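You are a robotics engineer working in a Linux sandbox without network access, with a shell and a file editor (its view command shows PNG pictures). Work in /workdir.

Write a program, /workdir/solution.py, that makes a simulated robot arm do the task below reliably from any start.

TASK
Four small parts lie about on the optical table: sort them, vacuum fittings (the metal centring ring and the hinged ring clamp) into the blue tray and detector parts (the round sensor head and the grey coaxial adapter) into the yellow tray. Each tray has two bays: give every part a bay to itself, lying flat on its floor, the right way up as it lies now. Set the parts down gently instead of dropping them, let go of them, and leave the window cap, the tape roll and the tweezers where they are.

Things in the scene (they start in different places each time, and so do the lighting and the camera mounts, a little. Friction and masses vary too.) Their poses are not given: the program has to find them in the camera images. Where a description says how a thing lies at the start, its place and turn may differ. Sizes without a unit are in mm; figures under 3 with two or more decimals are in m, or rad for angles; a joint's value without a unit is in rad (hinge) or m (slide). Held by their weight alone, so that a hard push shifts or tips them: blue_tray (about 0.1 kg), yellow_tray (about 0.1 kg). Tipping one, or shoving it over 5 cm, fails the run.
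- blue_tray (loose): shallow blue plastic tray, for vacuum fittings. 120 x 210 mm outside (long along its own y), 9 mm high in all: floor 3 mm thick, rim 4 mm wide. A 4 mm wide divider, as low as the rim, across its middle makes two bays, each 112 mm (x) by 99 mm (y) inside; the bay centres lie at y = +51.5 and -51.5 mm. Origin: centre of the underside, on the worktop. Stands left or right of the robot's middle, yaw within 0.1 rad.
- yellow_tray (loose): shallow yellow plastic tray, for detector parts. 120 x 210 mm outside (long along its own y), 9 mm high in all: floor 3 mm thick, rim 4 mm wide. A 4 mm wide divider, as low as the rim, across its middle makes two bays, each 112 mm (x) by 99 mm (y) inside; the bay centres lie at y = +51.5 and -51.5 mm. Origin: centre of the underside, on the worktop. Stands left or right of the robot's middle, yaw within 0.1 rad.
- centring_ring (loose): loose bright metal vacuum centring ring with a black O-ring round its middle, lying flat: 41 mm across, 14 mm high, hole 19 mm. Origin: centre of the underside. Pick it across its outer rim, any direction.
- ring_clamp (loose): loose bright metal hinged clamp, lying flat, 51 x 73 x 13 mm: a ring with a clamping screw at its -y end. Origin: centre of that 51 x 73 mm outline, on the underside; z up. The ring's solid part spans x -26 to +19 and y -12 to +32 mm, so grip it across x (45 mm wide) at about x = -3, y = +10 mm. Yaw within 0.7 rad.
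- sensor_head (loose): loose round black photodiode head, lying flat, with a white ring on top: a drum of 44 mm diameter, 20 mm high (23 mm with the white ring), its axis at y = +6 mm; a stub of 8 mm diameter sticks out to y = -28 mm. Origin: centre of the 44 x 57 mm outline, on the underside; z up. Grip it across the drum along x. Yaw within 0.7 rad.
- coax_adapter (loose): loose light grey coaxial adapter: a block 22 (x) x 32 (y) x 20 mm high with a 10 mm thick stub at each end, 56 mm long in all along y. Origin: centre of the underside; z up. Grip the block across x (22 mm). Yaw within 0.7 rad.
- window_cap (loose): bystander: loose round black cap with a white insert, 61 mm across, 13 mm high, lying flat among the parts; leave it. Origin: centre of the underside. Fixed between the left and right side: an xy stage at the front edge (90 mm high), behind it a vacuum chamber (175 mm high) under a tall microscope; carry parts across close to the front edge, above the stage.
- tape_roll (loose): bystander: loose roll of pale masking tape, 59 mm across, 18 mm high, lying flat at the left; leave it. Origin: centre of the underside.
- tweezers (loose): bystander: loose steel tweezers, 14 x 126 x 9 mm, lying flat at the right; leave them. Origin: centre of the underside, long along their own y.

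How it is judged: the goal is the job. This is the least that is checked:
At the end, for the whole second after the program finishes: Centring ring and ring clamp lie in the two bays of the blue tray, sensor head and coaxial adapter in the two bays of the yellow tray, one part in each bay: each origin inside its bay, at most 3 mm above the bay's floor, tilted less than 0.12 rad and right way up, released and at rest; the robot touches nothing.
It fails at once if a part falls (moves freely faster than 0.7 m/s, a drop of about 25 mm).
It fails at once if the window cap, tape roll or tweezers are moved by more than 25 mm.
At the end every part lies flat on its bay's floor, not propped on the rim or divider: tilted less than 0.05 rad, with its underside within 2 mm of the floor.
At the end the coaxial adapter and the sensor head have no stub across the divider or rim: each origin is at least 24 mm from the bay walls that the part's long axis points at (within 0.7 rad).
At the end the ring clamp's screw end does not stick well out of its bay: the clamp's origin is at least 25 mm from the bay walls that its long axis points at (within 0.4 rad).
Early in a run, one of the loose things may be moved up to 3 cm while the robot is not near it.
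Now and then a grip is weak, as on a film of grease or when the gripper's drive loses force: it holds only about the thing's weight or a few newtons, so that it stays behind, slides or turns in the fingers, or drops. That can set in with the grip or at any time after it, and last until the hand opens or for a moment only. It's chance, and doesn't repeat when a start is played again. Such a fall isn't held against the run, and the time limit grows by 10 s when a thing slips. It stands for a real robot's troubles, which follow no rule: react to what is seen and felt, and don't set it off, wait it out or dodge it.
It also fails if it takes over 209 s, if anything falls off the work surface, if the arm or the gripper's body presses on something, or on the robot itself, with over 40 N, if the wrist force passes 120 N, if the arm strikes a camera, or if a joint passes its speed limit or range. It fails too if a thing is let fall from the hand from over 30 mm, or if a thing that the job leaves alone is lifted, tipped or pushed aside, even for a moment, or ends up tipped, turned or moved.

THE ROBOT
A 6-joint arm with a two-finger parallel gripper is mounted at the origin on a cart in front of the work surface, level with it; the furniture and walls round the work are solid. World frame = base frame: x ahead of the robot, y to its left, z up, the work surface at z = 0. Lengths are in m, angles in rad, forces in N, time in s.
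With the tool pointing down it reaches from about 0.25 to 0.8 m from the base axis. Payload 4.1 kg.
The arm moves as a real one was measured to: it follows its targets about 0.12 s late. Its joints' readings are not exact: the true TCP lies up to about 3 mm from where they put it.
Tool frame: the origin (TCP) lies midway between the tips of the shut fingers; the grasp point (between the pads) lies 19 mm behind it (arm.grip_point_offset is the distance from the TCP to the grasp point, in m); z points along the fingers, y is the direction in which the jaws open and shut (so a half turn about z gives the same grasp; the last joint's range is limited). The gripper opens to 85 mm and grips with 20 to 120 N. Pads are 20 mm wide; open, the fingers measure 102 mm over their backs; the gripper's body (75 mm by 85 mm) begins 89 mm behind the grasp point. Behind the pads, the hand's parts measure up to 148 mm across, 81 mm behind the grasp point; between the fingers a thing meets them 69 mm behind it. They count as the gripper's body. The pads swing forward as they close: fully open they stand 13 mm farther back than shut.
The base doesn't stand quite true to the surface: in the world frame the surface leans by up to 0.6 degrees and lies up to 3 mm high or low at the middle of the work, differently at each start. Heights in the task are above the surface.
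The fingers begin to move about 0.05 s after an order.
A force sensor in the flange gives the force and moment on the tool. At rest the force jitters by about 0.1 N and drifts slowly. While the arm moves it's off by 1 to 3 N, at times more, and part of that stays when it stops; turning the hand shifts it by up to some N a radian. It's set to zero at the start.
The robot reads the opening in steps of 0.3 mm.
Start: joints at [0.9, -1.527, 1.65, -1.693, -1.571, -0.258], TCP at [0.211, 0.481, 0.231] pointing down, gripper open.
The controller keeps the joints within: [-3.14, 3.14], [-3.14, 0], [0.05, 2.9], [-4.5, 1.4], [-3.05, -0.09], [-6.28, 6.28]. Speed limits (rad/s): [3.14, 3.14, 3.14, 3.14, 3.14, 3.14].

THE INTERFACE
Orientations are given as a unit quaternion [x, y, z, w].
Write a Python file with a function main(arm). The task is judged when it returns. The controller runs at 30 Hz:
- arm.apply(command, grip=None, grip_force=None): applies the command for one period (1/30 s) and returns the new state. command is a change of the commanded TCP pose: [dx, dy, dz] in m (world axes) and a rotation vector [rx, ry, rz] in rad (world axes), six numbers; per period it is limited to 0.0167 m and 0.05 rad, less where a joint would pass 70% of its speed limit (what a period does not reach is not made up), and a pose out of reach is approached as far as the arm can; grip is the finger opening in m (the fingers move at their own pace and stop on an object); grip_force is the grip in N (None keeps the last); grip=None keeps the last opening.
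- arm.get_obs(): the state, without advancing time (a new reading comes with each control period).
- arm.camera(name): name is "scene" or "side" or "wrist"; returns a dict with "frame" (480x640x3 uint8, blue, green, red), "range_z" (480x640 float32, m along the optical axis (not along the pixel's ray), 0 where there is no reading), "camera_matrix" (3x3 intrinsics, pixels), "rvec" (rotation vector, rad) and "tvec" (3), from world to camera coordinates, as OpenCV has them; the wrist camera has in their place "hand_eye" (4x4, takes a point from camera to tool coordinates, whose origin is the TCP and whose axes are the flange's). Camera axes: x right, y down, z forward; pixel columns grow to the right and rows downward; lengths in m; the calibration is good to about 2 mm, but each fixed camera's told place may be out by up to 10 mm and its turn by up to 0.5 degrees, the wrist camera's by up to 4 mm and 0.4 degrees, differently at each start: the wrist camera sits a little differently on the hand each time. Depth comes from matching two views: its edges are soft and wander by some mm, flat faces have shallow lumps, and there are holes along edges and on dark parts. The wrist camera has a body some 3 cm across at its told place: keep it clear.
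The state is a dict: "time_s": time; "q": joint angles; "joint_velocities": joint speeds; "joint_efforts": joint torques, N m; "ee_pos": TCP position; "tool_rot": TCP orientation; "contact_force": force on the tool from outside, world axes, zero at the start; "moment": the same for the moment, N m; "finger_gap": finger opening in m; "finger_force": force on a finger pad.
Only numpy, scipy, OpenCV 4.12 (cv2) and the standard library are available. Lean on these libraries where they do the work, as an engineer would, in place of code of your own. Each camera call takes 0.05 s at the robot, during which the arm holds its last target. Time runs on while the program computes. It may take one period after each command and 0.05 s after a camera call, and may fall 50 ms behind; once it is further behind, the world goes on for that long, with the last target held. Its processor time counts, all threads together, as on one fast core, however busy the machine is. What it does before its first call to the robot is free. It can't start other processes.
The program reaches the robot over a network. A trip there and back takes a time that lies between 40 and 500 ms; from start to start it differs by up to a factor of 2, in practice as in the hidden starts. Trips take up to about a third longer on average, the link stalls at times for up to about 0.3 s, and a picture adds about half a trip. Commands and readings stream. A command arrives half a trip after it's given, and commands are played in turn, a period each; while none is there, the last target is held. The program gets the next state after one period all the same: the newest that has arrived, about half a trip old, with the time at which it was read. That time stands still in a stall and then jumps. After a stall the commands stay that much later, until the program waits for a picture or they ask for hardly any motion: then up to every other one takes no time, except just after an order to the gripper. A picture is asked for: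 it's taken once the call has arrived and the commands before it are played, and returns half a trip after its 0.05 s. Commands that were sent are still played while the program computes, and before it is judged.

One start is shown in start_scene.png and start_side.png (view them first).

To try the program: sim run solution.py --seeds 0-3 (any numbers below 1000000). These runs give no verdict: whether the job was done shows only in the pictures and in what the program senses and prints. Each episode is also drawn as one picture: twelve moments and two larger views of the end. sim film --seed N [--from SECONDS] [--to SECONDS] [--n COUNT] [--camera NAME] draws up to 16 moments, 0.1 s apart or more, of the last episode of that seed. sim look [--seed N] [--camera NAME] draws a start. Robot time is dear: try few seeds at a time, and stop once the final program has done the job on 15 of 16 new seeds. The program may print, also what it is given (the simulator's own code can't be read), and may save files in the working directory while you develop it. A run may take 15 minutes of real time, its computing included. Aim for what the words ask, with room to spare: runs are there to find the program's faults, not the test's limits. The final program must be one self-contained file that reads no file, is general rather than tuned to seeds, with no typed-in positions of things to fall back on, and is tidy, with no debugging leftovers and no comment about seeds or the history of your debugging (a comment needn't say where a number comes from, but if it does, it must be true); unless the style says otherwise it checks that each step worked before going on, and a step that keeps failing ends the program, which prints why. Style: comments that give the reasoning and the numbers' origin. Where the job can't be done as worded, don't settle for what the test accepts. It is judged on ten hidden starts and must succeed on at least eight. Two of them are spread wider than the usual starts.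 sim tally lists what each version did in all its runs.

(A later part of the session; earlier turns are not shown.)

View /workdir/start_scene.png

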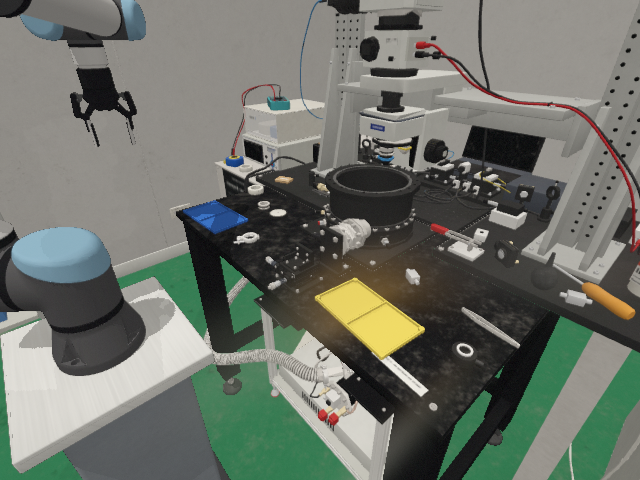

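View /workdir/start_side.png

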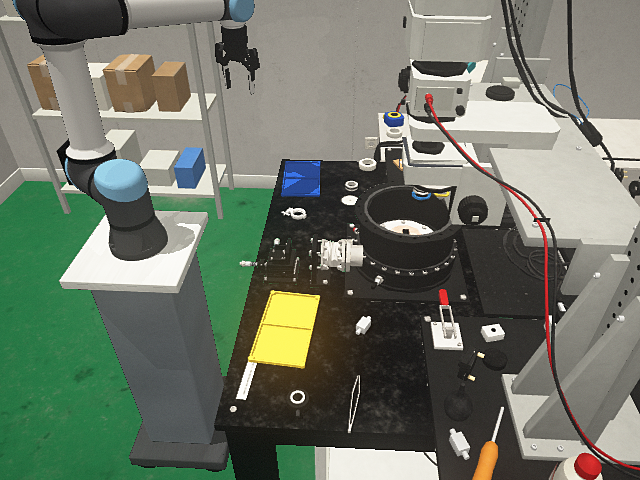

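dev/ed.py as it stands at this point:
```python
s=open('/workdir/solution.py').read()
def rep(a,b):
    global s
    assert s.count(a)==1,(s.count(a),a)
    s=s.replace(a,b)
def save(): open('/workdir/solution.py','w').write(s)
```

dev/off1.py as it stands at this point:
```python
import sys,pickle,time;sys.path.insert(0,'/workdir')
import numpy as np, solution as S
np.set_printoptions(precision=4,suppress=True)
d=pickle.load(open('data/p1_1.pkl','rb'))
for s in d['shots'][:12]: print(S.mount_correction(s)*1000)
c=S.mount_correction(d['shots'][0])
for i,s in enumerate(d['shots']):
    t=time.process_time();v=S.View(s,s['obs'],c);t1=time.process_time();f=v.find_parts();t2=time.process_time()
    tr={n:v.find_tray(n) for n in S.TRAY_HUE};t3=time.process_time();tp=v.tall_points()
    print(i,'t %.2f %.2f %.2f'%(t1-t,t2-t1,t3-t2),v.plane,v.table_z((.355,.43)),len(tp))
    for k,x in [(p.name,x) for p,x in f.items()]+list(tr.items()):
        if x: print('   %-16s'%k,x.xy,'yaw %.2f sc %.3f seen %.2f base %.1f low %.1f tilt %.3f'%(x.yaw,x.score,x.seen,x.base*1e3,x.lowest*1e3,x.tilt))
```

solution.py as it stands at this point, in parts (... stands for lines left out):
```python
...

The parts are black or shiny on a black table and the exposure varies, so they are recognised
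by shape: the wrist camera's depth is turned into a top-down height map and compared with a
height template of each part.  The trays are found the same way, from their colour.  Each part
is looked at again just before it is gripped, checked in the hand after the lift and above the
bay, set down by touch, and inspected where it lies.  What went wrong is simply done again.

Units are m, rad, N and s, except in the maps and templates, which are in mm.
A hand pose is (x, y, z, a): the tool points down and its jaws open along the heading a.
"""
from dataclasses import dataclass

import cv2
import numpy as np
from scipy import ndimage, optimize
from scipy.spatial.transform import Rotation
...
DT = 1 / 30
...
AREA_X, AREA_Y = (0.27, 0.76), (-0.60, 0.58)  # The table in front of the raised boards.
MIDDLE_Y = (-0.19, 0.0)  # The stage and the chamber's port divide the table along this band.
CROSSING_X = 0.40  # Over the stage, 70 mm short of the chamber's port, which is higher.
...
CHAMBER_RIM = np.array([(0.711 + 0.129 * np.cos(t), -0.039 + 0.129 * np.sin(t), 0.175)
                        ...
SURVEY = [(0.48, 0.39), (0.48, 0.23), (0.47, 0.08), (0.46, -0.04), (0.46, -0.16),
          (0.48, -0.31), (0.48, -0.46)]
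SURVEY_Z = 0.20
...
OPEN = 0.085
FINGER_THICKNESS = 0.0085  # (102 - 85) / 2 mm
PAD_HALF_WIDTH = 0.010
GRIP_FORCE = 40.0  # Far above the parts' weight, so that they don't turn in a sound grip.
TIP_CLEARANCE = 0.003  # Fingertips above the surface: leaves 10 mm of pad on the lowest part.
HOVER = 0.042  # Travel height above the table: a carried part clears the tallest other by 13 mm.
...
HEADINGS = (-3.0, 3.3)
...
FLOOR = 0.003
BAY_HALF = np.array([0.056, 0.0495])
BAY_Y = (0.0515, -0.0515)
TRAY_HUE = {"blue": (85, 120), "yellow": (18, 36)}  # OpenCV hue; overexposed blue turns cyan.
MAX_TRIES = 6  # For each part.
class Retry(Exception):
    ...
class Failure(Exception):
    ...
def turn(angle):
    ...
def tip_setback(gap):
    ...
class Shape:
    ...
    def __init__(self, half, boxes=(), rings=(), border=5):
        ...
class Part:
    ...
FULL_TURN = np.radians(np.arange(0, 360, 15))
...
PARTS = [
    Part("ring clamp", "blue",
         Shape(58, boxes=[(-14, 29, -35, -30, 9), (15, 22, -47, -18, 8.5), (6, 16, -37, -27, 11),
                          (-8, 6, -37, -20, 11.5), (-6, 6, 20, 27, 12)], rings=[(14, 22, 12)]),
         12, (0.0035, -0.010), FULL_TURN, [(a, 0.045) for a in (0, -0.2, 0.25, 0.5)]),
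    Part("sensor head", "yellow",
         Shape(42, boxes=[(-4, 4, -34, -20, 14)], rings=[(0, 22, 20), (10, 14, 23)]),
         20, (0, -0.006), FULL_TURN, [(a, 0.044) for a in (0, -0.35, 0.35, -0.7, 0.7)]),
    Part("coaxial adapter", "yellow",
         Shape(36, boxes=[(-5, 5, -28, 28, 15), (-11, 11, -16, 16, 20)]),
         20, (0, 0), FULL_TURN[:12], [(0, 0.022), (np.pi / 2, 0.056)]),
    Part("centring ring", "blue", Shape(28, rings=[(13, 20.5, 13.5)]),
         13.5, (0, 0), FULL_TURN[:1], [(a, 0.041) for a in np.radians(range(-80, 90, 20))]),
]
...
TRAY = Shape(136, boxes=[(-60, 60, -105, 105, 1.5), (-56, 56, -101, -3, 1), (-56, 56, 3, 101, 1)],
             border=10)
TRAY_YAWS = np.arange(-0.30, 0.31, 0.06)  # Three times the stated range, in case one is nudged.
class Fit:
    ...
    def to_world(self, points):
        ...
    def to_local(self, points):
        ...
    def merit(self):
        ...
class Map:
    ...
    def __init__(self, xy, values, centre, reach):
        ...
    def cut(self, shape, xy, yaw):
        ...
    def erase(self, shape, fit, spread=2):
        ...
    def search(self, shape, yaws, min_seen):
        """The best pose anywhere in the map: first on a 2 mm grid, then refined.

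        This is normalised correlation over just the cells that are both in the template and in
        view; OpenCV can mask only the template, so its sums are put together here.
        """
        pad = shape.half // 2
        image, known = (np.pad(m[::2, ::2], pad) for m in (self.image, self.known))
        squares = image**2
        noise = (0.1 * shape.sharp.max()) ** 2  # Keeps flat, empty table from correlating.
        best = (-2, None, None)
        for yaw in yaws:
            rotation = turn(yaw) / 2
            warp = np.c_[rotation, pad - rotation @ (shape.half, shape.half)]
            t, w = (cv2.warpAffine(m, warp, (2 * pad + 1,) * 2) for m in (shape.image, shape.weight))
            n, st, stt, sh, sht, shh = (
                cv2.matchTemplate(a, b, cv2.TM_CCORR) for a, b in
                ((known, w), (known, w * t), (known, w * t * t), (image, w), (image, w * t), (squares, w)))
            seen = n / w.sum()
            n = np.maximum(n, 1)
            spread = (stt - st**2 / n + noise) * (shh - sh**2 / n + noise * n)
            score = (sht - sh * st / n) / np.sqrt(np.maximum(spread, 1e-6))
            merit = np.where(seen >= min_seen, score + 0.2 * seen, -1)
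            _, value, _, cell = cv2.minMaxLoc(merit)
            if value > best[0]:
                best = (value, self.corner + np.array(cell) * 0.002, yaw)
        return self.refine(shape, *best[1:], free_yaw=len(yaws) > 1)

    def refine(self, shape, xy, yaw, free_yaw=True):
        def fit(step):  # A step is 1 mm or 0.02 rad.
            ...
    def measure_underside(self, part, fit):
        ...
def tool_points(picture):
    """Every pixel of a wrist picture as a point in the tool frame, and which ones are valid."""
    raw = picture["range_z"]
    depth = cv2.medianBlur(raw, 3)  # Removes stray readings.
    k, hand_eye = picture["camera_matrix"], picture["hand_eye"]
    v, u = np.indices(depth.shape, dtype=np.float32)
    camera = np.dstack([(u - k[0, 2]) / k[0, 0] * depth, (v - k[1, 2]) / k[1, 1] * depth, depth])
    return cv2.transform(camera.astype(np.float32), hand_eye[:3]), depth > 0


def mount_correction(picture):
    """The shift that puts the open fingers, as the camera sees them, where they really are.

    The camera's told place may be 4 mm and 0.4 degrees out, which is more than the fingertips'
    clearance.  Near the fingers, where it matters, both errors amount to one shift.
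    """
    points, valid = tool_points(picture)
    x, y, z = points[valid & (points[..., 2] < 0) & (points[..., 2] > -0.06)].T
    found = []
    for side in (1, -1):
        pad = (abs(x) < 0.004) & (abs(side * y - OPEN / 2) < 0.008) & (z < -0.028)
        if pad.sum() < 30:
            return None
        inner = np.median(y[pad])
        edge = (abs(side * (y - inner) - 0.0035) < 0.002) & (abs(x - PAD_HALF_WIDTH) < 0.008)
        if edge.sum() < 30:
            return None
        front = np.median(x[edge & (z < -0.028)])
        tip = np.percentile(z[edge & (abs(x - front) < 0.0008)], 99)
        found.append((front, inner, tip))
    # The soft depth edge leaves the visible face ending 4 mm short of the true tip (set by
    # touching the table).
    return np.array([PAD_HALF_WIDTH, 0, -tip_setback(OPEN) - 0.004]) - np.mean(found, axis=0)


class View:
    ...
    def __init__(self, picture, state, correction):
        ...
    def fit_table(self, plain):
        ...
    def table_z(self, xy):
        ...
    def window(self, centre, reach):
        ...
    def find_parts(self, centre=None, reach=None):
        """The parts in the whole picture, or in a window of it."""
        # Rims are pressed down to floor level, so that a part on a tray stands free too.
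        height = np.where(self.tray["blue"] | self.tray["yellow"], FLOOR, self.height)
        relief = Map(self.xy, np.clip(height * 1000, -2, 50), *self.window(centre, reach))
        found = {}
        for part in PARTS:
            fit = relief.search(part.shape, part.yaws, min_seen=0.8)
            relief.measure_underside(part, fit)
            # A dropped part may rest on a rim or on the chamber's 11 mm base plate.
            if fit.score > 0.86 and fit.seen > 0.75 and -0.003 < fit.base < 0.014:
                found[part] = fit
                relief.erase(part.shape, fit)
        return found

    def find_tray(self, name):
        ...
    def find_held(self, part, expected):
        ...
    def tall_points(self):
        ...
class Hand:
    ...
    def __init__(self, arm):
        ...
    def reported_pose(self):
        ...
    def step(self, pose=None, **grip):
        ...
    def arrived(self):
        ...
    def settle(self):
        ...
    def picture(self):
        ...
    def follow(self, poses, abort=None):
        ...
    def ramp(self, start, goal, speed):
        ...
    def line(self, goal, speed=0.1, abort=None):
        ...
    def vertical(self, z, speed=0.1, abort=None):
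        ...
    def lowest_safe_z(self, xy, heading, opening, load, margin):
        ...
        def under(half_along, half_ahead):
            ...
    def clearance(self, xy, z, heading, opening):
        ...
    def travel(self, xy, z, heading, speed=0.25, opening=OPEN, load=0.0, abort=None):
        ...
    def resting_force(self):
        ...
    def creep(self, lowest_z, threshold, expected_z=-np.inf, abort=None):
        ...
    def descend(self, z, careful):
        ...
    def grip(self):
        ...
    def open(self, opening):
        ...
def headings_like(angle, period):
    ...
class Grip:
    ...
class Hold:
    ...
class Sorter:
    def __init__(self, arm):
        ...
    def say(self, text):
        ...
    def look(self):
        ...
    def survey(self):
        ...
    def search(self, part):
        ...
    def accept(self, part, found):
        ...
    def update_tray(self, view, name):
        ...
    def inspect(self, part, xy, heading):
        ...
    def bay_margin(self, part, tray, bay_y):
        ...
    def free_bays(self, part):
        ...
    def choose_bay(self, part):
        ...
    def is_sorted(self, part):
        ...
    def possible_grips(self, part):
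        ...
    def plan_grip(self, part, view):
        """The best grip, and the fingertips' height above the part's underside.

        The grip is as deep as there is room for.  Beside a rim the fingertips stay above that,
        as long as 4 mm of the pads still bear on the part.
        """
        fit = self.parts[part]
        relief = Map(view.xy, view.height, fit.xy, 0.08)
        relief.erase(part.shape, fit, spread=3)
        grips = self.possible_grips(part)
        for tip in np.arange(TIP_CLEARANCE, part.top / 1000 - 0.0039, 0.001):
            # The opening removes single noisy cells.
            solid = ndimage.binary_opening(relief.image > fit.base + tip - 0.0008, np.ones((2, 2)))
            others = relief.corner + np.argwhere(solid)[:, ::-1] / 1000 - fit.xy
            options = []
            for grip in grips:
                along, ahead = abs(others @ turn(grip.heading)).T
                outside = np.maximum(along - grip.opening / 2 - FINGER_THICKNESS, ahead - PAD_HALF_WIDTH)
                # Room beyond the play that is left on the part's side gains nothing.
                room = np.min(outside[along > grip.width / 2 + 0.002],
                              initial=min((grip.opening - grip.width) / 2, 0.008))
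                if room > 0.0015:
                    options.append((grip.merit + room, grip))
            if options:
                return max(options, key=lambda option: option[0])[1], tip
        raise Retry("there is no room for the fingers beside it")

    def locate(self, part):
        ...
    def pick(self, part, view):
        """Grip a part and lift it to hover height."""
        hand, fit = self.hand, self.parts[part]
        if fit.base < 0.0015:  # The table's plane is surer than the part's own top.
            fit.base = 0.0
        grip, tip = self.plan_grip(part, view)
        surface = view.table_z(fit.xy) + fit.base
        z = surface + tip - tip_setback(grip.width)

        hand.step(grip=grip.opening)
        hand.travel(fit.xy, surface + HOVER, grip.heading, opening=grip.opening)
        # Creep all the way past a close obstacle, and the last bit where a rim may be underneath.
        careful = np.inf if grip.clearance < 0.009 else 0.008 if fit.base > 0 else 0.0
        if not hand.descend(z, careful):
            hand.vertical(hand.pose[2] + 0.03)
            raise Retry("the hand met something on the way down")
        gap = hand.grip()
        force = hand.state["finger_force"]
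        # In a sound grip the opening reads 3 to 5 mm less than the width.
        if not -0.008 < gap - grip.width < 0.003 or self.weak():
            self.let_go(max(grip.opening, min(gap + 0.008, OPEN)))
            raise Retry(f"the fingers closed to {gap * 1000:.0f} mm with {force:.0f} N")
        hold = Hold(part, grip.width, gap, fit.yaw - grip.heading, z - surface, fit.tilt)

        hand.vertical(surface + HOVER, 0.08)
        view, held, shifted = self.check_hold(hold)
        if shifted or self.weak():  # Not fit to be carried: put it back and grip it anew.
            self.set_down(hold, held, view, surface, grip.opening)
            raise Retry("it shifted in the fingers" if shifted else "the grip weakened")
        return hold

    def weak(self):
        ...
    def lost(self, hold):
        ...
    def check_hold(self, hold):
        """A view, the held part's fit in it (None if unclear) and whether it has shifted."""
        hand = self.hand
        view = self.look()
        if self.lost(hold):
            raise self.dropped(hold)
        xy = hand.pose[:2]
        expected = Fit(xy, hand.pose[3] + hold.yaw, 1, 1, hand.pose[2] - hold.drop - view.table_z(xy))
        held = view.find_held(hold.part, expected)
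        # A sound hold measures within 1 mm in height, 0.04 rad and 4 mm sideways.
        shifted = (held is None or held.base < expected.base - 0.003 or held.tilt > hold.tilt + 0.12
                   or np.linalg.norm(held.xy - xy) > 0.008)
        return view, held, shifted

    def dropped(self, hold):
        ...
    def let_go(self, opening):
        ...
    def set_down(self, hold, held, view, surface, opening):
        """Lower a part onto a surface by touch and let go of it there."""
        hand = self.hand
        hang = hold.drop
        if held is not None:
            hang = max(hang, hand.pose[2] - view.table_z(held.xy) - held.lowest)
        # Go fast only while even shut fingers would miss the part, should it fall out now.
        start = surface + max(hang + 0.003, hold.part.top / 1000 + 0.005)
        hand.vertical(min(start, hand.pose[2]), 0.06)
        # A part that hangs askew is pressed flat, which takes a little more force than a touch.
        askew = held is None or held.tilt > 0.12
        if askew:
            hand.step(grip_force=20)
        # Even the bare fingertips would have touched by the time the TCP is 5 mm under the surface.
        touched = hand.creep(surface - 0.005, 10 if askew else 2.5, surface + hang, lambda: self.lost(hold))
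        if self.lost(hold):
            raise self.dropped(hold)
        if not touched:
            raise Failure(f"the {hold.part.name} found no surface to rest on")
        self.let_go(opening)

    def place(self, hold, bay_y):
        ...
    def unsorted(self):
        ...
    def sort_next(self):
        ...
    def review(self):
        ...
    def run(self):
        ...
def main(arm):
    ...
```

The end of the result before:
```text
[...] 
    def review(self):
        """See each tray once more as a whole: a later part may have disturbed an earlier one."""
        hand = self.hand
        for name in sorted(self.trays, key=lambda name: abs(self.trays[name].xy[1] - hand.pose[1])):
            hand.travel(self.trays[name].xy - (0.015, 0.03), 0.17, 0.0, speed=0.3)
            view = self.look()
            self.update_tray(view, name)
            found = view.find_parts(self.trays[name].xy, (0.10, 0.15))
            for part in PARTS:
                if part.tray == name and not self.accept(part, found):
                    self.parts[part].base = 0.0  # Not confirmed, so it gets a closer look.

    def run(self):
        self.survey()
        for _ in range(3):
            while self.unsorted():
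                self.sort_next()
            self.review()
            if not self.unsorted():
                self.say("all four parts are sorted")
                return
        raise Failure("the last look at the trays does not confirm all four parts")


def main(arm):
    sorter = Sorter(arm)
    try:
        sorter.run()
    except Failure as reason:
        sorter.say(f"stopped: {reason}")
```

```bash
cd /workdir; python3 - <<'E'
import sys;sys.path.insert(0,'dev')
from ed import *
rep("Units are m, rad, N and s, except in the maps and templates, which are in mm.","Units are m, rad, N and s; templates, and the heights compared with them, are in mm.")
rep('''    raw = picture["range_z"]
    depth = cv2.medianBlur(raw, 3)''','''    depth = cv2.medianBlur(picture["range_z"], 3)''')
rep('''        if edge.sum() < 30:
            return None
        front = np.median(x[edge & (z < -0.028)])
        tip = np.percentile(z[edge & (abs(x - front) < 0.0008)], 99)
''','''        if (edge & (z < -0.028)).sum() < 30:
            return None
        front = np.percentile(x[edge & (z < -0.028)], 50, method="nearest")
        tip = np.percentile(z[edge & (abs(x - front) < 0.0008)], 99)
''')
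rep('''    # The soft depth edge leaves the visible face ending 4 mm short of the true tip (set by
    # touching the table).''','''    # The soft depth edge leaves the visible face ending 4 mm short of the true tip; with that,
    # heights agreed within 1 mm with where the fingertips touched down.''')
rep("within 1 mm in height","within 1.5 mm in height")
rep("reads 3 to 5 mm less","reads about 3 to 5 mm less")
rep('''                cv2.matchTemplate(a, b, cv2.TM_CCORR) for a, b in
                ((known, w), (known, w * t), (known, w * t * t), (image, w), (image, w * t), (squares, w)))''','''                cv2.matchTemplate(a, b, cv2.TM_CCORR)
                for a, b in ((known, w), (known, w * t), (known, w * t * t),
                             (image, w), (image, w * t), (squares, w)))''')
rep('''10 if askew else 2.5, surface + hang, lambda: self.lost(hold))''','''10 if askew else 2.5, surface + hang,
                             lambda: self.lost(hold))''')
rep('''            # A dropped part may rest''','''            # True parts score 0.9 or more from above, and somewhat less seen at a slant.
            # A dropped part may rest''')
rep('''            # The opening removes single noisy cells.
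            solid = ndimage.binary_opening(relief.image > fit.base + tip - 0.0008, np.ones((2, 2)))
''','''            solid = relief.image > fit.base + tip - 0.0008
            solid = ndimage.binary_opening(solid, np.ones((2, 2)))  # Without single noisy cells.
''')
save()
E
python3 dev/off1.py | head -3; time sim run solution.py --seeds 100-107
```

```text
[ 0.5288  2.4073 -1.1567]
[ 0.4915  2.2999 -0.7009]
[ 0.5084  2.322  -1.3978]
seed 100: ran (103.08 s, 4.68 s of it while the program computed)
  peaks (forces smoothed over 0.04 s; joint_speed as a share of its limit): {'wrist_N': 13.23, 'joint_speed': 0.3}
  printed:
    [ 33.4 s] the coaxial adapter is in the yellow tray
    [ 56.0 s] the ring clamp is in the blue tray
    [ 74.0 s] the centring ring is in the blue tray
    [ 95.2 s] the sensor head is in the yellow tray
    [101.5 s] all four parts are sorted
seed 101: ran (98.82 s, 4.13 s of it while the program computed)
  peaks (forces smoothed over 0.04 s; joint_speed as a share of its limit): {'wrist_N': 8.98, 'joint_speed': 0.41}
  printed:
    [ 31.1 s] the centring ring is in the blue tray
    [ 52.7 s] the sensor head is in the yellow tray
    [ 71.5 s] the coaxial adapter is in the yellow tray
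    [ 90.7 s] the ring clamp is in the blue tray
    [ 97.3 s] all four parts are sorted
seed 102: ran (103.49 s, 4.5 s of it while the program computed)
  peaks (forces smoothed over 0.04 s; joint_speed as a share of its limit): {'wrist_N': 8.39, 'joint_speed': 0.36}
  printed:
    [ 33.8 s] the coaxial adapter is in the yellow tray
    [ 54.0 s] the ring clamp is in the blue tray
    [ 75.0 s] the sensor head is in the yellow tray
    [ 95.3 s] the centring ring is in the blue tray
    [101.9 s] all four parts are sorted
seed 103: ran (111.32 s, 4.41 s of it while the program computed)
  peaks (forces smoothed over 0.04 s; joint_speed as a share of its limit): {'wrist_N': 12.56, 'joint_speed': 0.45}
  printed:
    [ 34.3 s] the coaxial adapter is in the yellow tray
    [ 52.9 s] the sensor head is in the yellow tray
    [ 72.3 s] the centring ring is in the blue tray
    [ 83.3 s] the ring clamp needs another try: the fingers closed to 43 mm with 5 N
    [103.7 s] the ring clamp is in the blue tray
    [109.7 s] all four parts are sorted
seed 104: ran (127.97 s, 5.28 s of it while the program computed)
  peaks (forces smoothed over 0.04 s; joint_speed as a share of its limit): {'wrist_N': 10.7, 'joint_speed': 0.36}
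  printed:
    [ 30.9 s] the sensor head needs another try: it shifted in the fingers
    [ 37.6 s] the sensor head needs another try: the fingers closed to 43 mm with 4 N
    [ 58.1 s] the ring clamp is in the blue tray
    [ 77.4 s] the centring ring is in the blue tray
    [100.6 s] the coaxial adapter is in the yellow tray
    [121.0 s] the sensor head is in the yellow tray
    [126.4 s] all four parts are sorted
seed 105: ran (98.33 s, 4.52 s of it while the program computed)
  peaks (forces smoothed over 0.04 s; joint_speed as a share of its limit): {'wrist_N': 13.94, 'joint_speed': 0.42}
  printed:
    [ 32.9 s] the sensor head is in the yellow tray
    [ 51.4 s] the coaxial adapter is in the yellow tray
    [ 70.4 s] the ring clamp is in the blue tray
    [ 89.2 s] the centring ring is in the blue tray
    [ 96.8 s] all four parts are sorted
seed 106: ran (88.9 s, 5.49 s of it while the program computed)
  peaks (forces smoothed over 0.04 s; joint_speed as a share of its limit): {'wrist_N': 7.98, 'joint_speed': 0.42}
  printed:
    [ 34.5 s] the centring ring is in the blue tray
    [ 54.1 s] the ring clamp is in the blue tray
    [ 58.2 s] the coaxial adapter needs another try: there is no room for the fingers beside it
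    [ 59.7 s] the coaxial adapter needs another try: there is no room for the fingers beside it
    [ 80.8 s] the sensor head is in the yellow tray
    [ 82.9 s] the coaxial adapter needs another try: there is no room for the fingers beside it
    [ 84.3 s] the coaxial adapter needs another try: there is no room for the fingers beside it
    [ 85.7 s] the coaxial adapter needs another try: there is no room for the fingers beside it
    [ 87.3 s] the coaxial adapter needs another try: there is no room for the fingers beside it
    [ 87.3 s] stopped: the coaxial adapter failed 6 times
seed 107: ran (148.7 s, 5.75 s of it while the program computed)
  peaks (forces smoothed over 0.04 s; joint_speed as a share of its limit): {'wrist_N': 13.72, 'joint_speed': 0.44}
  printed:
    [ 33.1 s] the coaxial adapter needs another try: the grip weakened
    [ 51.0 s] the coaxial adapter is in the yellow tray
    [ 69.5 s] the ring clamp is in the blue tray
    [ 85.3 s] the sensor head needs another try: the grip weakened
    [105.9 s] the sensor head is in the yellow tray
    [125.0 s] the centring ring needs another try: the grip weakened
    [142.1 s] the centring ring is in the blue tray
    [147.2 s] all four parts are sorted
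seed 100 drawn, picture: /workdir/pics/film_28_100.png
seed 101 drawn, picture: /workdir/pics/film_28_101.png
seed 102 drawn, picture: /workdir/pics/film_28_102.png
seed 103 drawn, picture: /workdir/pics/film_28_103.png
seed 104 drawn, picture: /workdir/pics/film_28_104.png
seed 105 drawn, picture: /workdir/pics/film_28_105.png
seed 106 drawn, picture: /workdir/pics/film_28_106.png
seed 107 drawn, picture: /workdir/pics/film_28_107.png
8 run

real	13m16.821s
user	0m0.064s
sys	0m0.017s
```

View /workdir/pics/film_28_106.png

```bash
cd /workdir; mv data/r* data/old; cat > dev/peek.py <<'E'
def _run(self):
    self.survey();p=PARTS[2];v=self.locate(p);f=self.parts[p];print(f,[(round(g.heading,2),g.width,g.opening,g.clearance) for g in self.possible_grips(p)])
Sorter.run=_run
E
cat solution.py dev/wrap.py dev/peek.py > dev/recpeek.py; sim run dev/recpeek.py --seeds 106; cat data/r*.txt
```

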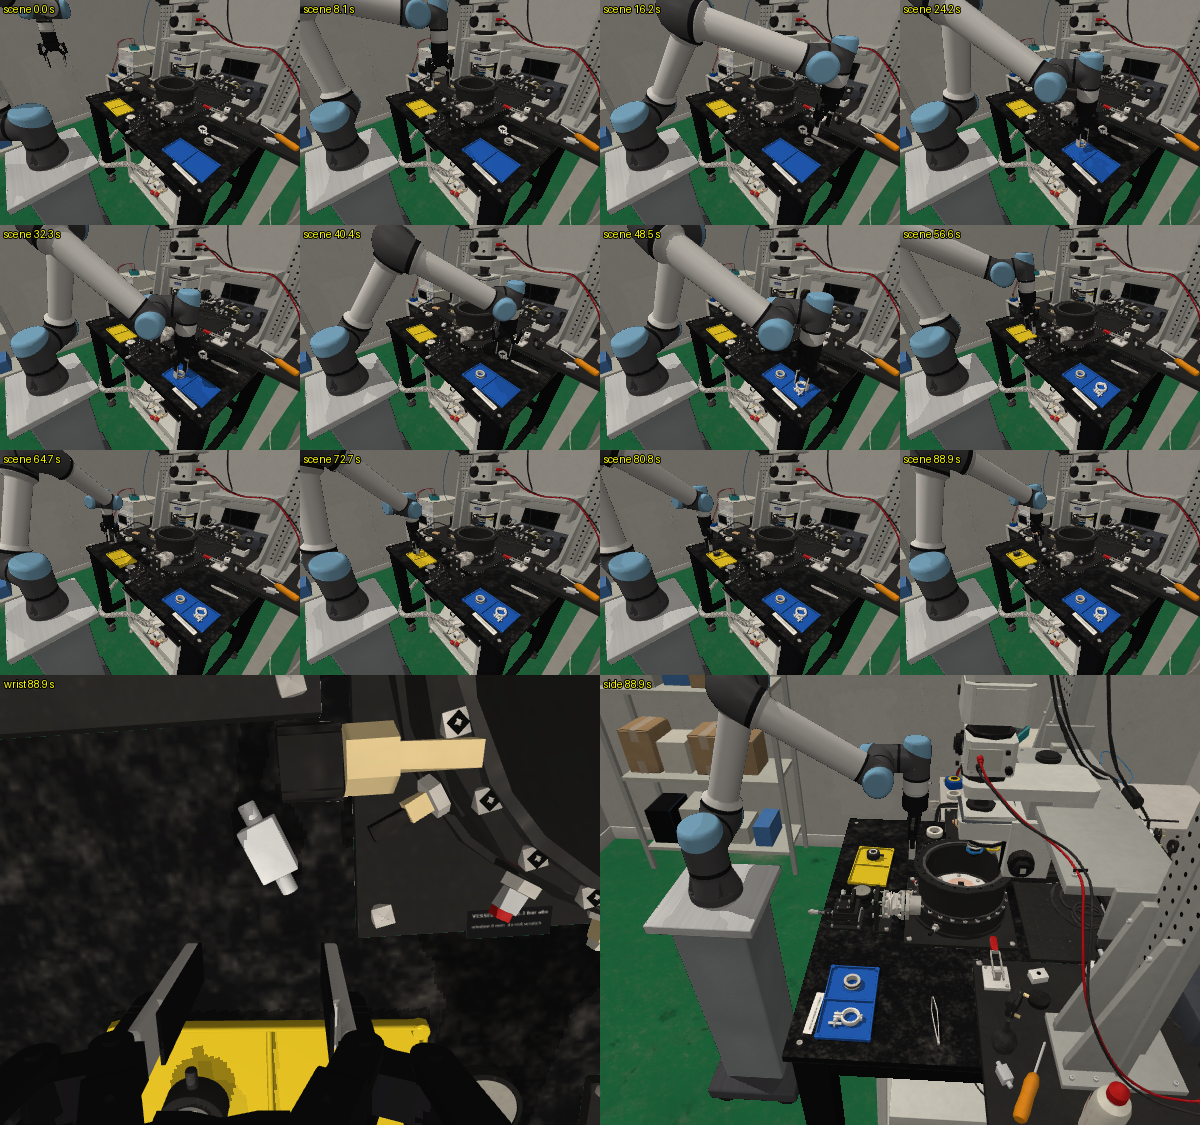

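```text
seed 106: ran (20.25 s, 2.3 s of it while the program computed)
  peaks (forces smoothed over 0.04 s; joint_speed as a share of its limit): {'wrist_N': 2.45, 'joint_speed': 0.3}
  printed:
    Fit(xy=array([0.61979787, 0.15787904]), yaw=np.float64(1.9686472560144337), score=0.985722541809082, seen=1.0, base=np.float64(-8.16971278480949e-05), lowest=np.float64(-0.00024932207968748253), tilt=0.014477709548359842) []
    /workdir/data/r220246_2079
seed 106 drawn, picture: /workdir/pics/film_29_106.png
1 run
14.4 #6 survey [-1.6 -0.7 -0. ]
      sensor head [494.7 384.7] yaw 2.18 sc 0.970 seen 1.00 base 0.2 tilt 0.011
      coaxial adapter [621.  159.1] yaw 1.96 sc 0.977 seen 1.00 base -0.1 tilt 0.023
      ring clamp [ 652.  -300.3] yaw 5.31 sc 0.938 seen 1.00 base -0.4 tilt 0.002
      centring ring [ 588.9 -374.6] yaw 0.00 sc 0.960 seen 1.00 base -0.1 tilt 0.013
      yellow [438.2 194.2] yaw -0.05 sc 0.953 seen 1.00 base 0.0 tilt 0.000
      blue [ 446.7 -380.8] yaw 0.00 sc 0.975 seen 0.85 base 0.0 tilt 0.000
18.7 #7 update_tray [443.5 169.6] yaw -0.06 sc 0.936 seen 0.86 base 0.0 tilt 0.000
18.7 #7 inspect coaxial adapter True [619.8 157.9] yaw 1.97 sc 0.986 seen 1.00 base -0.1 tilt 0.014
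```

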